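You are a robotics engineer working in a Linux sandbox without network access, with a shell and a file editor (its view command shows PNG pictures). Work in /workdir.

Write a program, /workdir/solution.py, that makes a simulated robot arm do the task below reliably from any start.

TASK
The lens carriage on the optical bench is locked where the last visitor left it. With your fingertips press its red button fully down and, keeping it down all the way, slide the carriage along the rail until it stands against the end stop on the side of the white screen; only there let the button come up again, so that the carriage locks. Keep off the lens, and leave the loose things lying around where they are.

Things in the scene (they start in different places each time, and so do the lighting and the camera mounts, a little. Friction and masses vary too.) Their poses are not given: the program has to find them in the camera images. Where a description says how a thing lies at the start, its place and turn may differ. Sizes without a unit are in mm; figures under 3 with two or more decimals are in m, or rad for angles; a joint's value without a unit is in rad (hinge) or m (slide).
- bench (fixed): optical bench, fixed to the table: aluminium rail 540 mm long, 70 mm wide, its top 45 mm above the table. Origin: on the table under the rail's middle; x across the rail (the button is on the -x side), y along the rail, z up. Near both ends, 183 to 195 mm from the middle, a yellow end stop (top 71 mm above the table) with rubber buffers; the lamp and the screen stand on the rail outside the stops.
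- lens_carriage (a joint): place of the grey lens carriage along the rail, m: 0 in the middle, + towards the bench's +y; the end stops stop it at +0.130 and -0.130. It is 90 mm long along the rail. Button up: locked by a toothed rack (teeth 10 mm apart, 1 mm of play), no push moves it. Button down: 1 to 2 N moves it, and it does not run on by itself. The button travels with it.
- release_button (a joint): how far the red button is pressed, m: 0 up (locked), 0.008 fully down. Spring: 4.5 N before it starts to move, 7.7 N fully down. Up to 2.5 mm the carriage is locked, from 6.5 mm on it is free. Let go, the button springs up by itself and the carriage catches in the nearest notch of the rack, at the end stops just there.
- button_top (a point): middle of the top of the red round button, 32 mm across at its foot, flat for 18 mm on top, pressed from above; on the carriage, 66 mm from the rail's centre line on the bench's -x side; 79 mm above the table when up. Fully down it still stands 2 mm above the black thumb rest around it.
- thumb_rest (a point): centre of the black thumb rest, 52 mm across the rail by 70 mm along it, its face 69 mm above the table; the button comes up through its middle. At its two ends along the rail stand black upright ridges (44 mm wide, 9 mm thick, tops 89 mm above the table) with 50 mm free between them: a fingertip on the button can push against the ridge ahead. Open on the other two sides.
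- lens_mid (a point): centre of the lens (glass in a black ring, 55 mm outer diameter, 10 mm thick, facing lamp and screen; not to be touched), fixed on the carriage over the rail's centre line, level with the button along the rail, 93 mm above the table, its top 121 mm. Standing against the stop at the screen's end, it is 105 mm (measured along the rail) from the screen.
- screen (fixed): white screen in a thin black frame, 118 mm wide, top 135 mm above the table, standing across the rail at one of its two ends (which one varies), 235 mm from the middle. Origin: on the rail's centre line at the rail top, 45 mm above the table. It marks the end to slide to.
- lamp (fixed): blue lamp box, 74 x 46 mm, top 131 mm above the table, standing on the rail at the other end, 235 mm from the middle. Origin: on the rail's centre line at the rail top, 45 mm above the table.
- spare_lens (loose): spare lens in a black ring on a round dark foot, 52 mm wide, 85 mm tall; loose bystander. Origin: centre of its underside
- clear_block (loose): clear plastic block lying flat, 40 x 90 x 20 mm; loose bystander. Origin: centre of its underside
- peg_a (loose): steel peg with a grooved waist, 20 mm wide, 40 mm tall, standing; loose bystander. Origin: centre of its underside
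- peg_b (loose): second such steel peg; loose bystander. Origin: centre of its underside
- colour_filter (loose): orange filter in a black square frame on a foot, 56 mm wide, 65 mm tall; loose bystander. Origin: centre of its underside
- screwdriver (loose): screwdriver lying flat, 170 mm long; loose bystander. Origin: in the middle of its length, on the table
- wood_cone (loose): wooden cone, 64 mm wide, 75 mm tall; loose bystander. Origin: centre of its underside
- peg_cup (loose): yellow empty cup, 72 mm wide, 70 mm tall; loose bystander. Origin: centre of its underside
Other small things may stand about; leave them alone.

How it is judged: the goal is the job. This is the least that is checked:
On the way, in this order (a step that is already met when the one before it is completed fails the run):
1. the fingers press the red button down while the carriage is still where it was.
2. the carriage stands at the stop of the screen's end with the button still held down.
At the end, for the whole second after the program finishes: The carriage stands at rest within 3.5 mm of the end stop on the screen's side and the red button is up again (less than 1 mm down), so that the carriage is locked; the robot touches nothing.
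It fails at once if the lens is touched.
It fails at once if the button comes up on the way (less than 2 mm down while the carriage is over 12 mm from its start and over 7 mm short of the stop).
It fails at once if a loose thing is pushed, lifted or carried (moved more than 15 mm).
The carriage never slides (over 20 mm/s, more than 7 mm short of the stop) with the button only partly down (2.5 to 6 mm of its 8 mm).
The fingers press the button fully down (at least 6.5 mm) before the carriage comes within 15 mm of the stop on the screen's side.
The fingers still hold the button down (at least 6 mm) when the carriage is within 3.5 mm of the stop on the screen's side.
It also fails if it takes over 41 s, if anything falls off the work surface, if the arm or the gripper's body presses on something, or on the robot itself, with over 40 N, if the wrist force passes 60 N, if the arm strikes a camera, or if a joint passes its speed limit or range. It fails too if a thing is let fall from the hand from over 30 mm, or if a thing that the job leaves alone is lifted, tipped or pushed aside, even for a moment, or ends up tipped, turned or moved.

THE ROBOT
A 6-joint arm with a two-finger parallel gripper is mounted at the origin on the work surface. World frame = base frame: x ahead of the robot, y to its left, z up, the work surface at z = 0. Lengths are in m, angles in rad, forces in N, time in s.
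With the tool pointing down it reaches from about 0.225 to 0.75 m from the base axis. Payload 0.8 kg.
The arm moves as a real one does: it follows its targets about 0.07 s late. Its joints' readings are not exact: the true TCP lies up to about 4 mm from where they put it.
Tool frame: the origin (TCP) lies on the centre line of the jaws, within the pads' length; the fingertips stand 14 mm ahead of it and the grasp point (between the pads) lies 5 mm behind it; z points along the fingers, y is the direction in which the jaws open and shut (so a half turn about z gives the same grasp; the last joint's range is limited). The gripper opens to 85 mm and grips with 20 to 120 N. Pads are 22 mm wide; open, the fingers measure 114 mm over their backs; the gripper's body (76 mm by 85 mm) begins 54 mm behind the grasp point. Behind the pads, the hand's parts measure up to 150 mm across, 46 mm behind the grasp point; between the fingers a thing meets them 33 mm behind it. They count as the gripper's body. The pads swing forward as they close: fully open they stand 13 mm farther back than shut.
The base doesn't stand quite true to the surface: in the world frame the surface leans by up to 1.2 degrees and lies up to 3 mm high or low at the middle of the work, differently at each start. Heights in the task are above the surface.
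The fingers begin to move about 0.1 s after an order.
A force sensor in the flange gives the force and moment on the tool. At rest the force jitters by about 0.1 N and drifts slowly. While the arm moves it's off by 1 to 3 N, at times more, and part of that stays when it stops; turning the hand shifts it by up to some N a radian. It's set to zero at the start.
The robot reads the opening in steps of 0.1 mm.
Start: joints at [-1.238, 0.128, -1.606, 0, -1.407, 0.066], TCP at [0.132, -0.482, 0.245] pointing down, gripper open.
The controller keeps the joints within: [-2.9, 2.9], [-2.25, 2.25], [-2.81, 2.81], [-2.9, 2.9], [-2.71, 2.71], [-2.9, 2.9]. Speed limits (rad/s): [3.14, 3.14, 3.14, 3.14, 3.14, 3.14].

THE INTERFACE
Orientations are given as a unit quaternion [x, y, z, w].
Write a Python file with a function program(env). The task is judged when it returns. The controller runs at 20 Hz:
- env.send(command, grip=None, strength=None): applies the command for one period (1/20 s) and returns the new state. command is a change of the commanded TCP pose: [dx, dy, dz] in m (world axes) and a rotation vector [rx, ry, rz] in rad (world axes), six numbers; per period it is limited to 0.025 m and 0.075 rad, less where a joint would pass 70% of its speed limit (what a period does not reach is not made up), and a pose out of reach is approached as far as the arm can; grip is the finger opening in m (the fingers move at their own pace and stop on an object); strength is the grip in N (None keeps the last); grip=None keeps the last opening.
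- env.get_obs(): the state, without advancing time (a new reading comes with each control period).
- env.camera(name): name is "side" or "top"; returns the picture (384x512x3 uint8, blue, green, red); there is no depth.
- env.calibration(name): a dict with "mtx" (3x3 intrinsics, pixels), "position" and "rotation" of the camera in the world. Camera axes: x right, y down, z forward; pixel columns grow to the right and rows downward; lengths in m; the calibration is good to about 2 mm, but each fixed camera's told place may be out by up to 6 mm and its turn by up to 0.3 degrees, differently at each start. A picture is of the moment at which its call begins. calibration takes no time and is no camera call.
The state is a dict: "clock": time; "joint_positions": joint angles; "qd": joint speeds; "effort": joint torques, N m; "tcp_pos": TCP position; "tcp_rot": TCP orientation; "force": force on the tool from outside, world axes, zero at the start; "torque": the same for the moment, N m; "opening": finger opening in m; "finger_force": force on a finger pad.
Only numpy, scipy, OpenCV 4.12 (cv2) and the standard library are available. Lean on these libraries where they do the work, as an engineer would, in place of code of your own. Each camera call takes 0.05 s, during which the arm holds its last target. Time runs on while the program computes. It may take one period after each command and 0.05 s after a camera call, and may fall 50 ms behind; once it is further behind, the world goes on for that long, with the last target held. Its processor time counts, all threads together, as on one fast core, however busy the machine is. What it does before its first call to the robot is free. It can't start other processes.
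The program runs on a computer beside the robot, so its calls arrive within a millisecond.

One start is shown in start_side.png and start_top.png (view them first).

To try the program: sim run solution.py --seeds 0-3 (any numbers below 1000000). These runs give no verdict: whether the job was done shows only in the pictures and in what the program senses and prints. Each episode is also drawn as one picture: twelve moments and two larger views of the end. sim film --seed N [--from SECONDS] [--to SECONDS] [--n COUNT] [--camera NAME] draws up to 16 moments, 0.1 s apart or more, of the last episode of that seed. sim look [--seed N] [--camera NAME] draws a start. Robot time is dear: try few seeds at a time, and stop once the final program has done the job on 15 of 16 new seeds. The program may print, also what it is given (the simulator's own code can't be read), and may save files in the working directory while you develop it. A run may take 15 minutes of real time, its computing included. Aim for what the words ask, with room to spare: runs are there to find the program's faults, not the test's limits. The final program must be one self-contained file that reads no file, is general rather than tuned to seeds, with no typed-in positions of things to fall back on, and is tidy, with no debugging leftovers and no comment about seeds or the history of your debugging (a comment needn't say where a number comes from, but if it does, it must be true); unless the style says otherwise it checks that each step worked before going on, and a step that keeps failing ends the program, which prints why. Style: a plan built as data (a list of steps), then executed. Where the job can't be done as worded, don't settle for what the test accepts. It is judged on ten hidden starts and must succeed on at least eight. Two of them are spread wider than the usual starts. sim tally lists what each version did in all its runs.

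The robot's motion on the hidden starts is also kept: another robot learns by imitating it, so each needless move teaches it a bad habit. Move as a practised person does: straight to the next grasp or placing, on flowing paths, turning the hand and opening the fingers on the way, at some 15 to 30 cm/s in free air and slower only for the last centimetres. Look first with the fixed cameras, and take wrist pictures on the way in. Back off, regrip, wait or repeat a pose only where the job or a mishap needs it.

View /workdir/start_side.png

View /workdir/start_top.png

```bash
cd /workdir; ls -la; sim --help; sim run --help; sim look --help; sim film --help; nproc; python3 -c "import cv2,scipy,numpy;print(cv2.__version__,scipy.__version__,numpy.__version__)"
```

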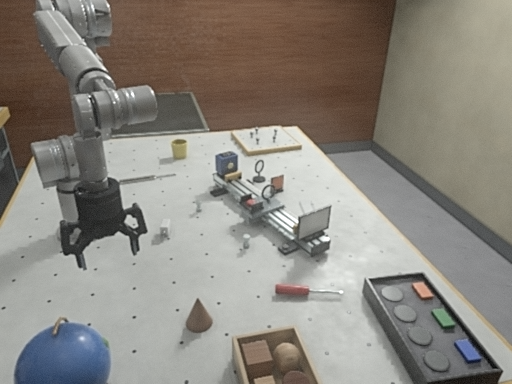

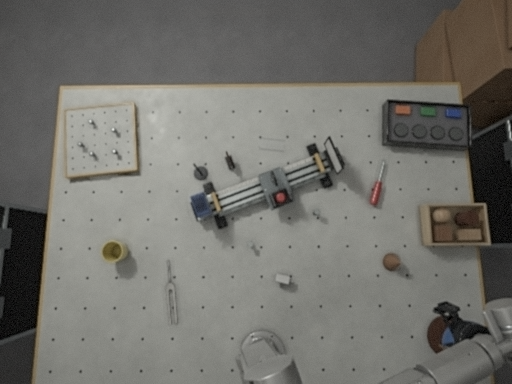

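```text
total 540
drwxr-xr-x  3 agent agent   4096 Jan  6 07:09 .
drwxr-xr-x 23 root  root    4096 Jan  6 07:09 ..
drwxr-xr-x  2 agent agent   4096 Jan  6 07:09 pics
-rw-r--r--  1 agent agent 278607 Jan  1  1970 start_side.png
-rw-r--r--  1 agent agent 257181 Jan  1  1970 start_top.png
usage: sim [-h] {run,look,film,tally} ...

positional arguments:
  {run,look,film,tally}

options:
  -h, --help            show this help message and exit
usage: sim run [-h] [--seeds SEEDS] [--film] program

positional arguments:
  program

options:
  -h, --help     show this help message and exit
  --seeds SEEDS
  --film
usage: sim look [-h] [--seed SEED] [--camera CAMERA]

options:
  -h, --help       show this help message and exit
  --seed SEED
  --camera CAMERA
usage: sim film [-h] [--seed SEED] [--from START] [--to STOP] [--n N]
                [--camera CAMERA]

options:
  -h, --help       show this help message and exit
  --seed SEED
  --from START
  --to STOP
  --n N
  --camera CAMERA
4
4.12.0 1.16.1 2.3.5
```

```bash
cd /workdir; for s in 0 1 2 3; do sim look --seed $s; done; ls -R . ; python3 -c "
import cv2
a=cv2.imread('start_top.png')[120:260,170:370];b=cv2.imread('start_side.png')[140:280,180:380]
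import numpy as np
cv2.imwrite('z.png',cv2.resize(np.vstack([a,b]),None,fx=5,fy=5,interpolation=cv2.INTER_CUBIC))"
```

View /workdir/z.png

```text
picture: /workdir/pics/look_1.png
picture: /workdir/pics/look_2.png
picture: /workdir/pics/look_3.png
picture: /workdir/pics/look_4.png
.:
pics
start_side.png
start_top.png

./pics:
look_1.png
look_2.png
look_3.png
look_4.png
```

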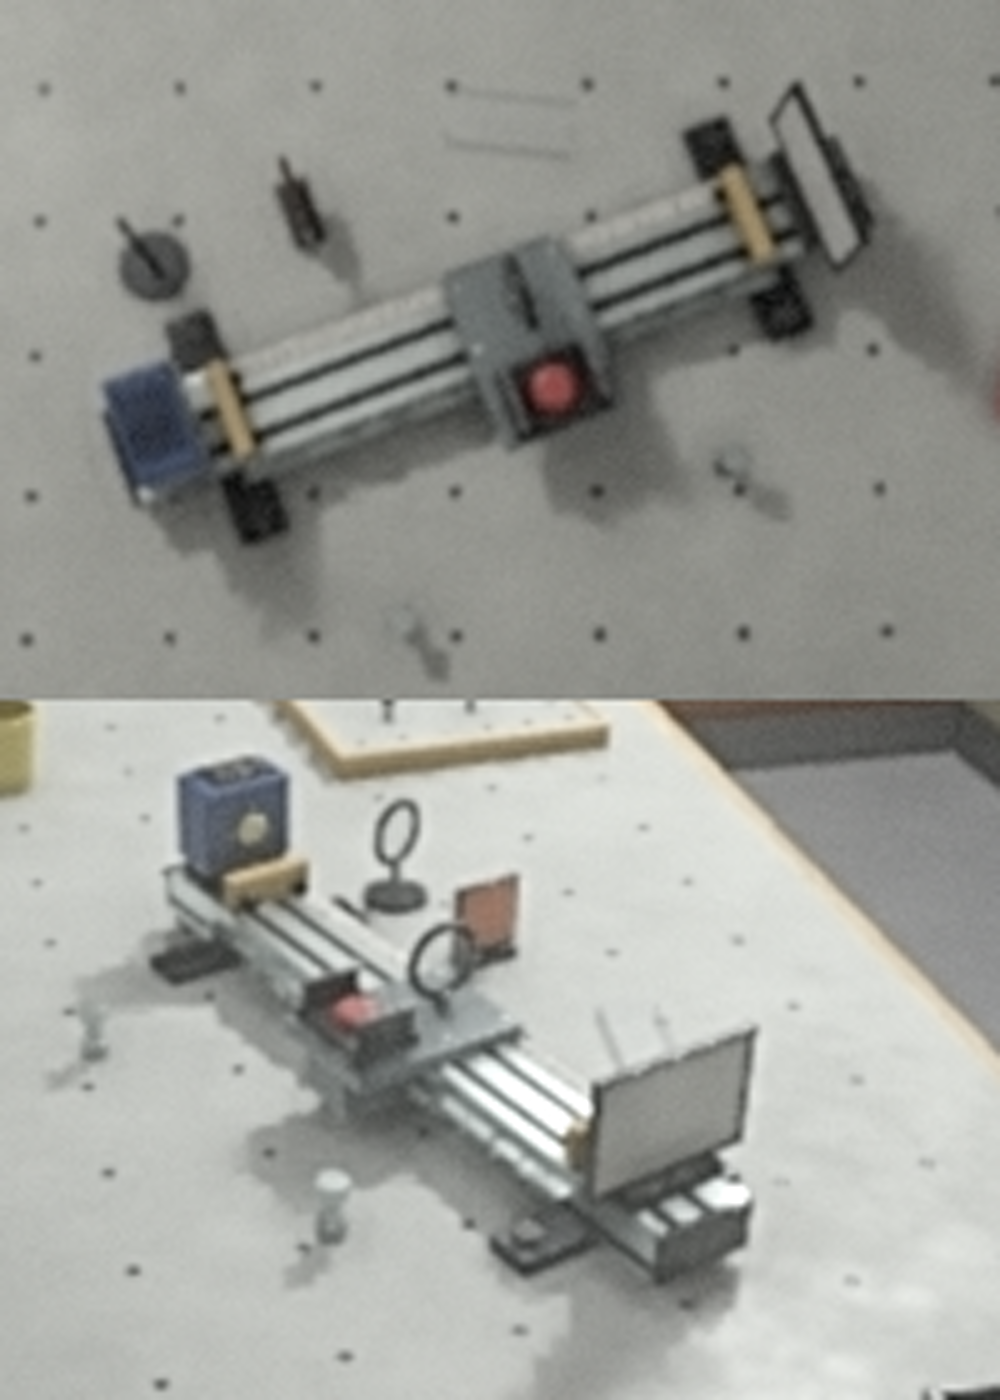

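View /workdir/pics/look_1.png

View /workdir/pics/look_2.png

View /workdir/pics/look_3.png

View /workdir/pics/look_4.png

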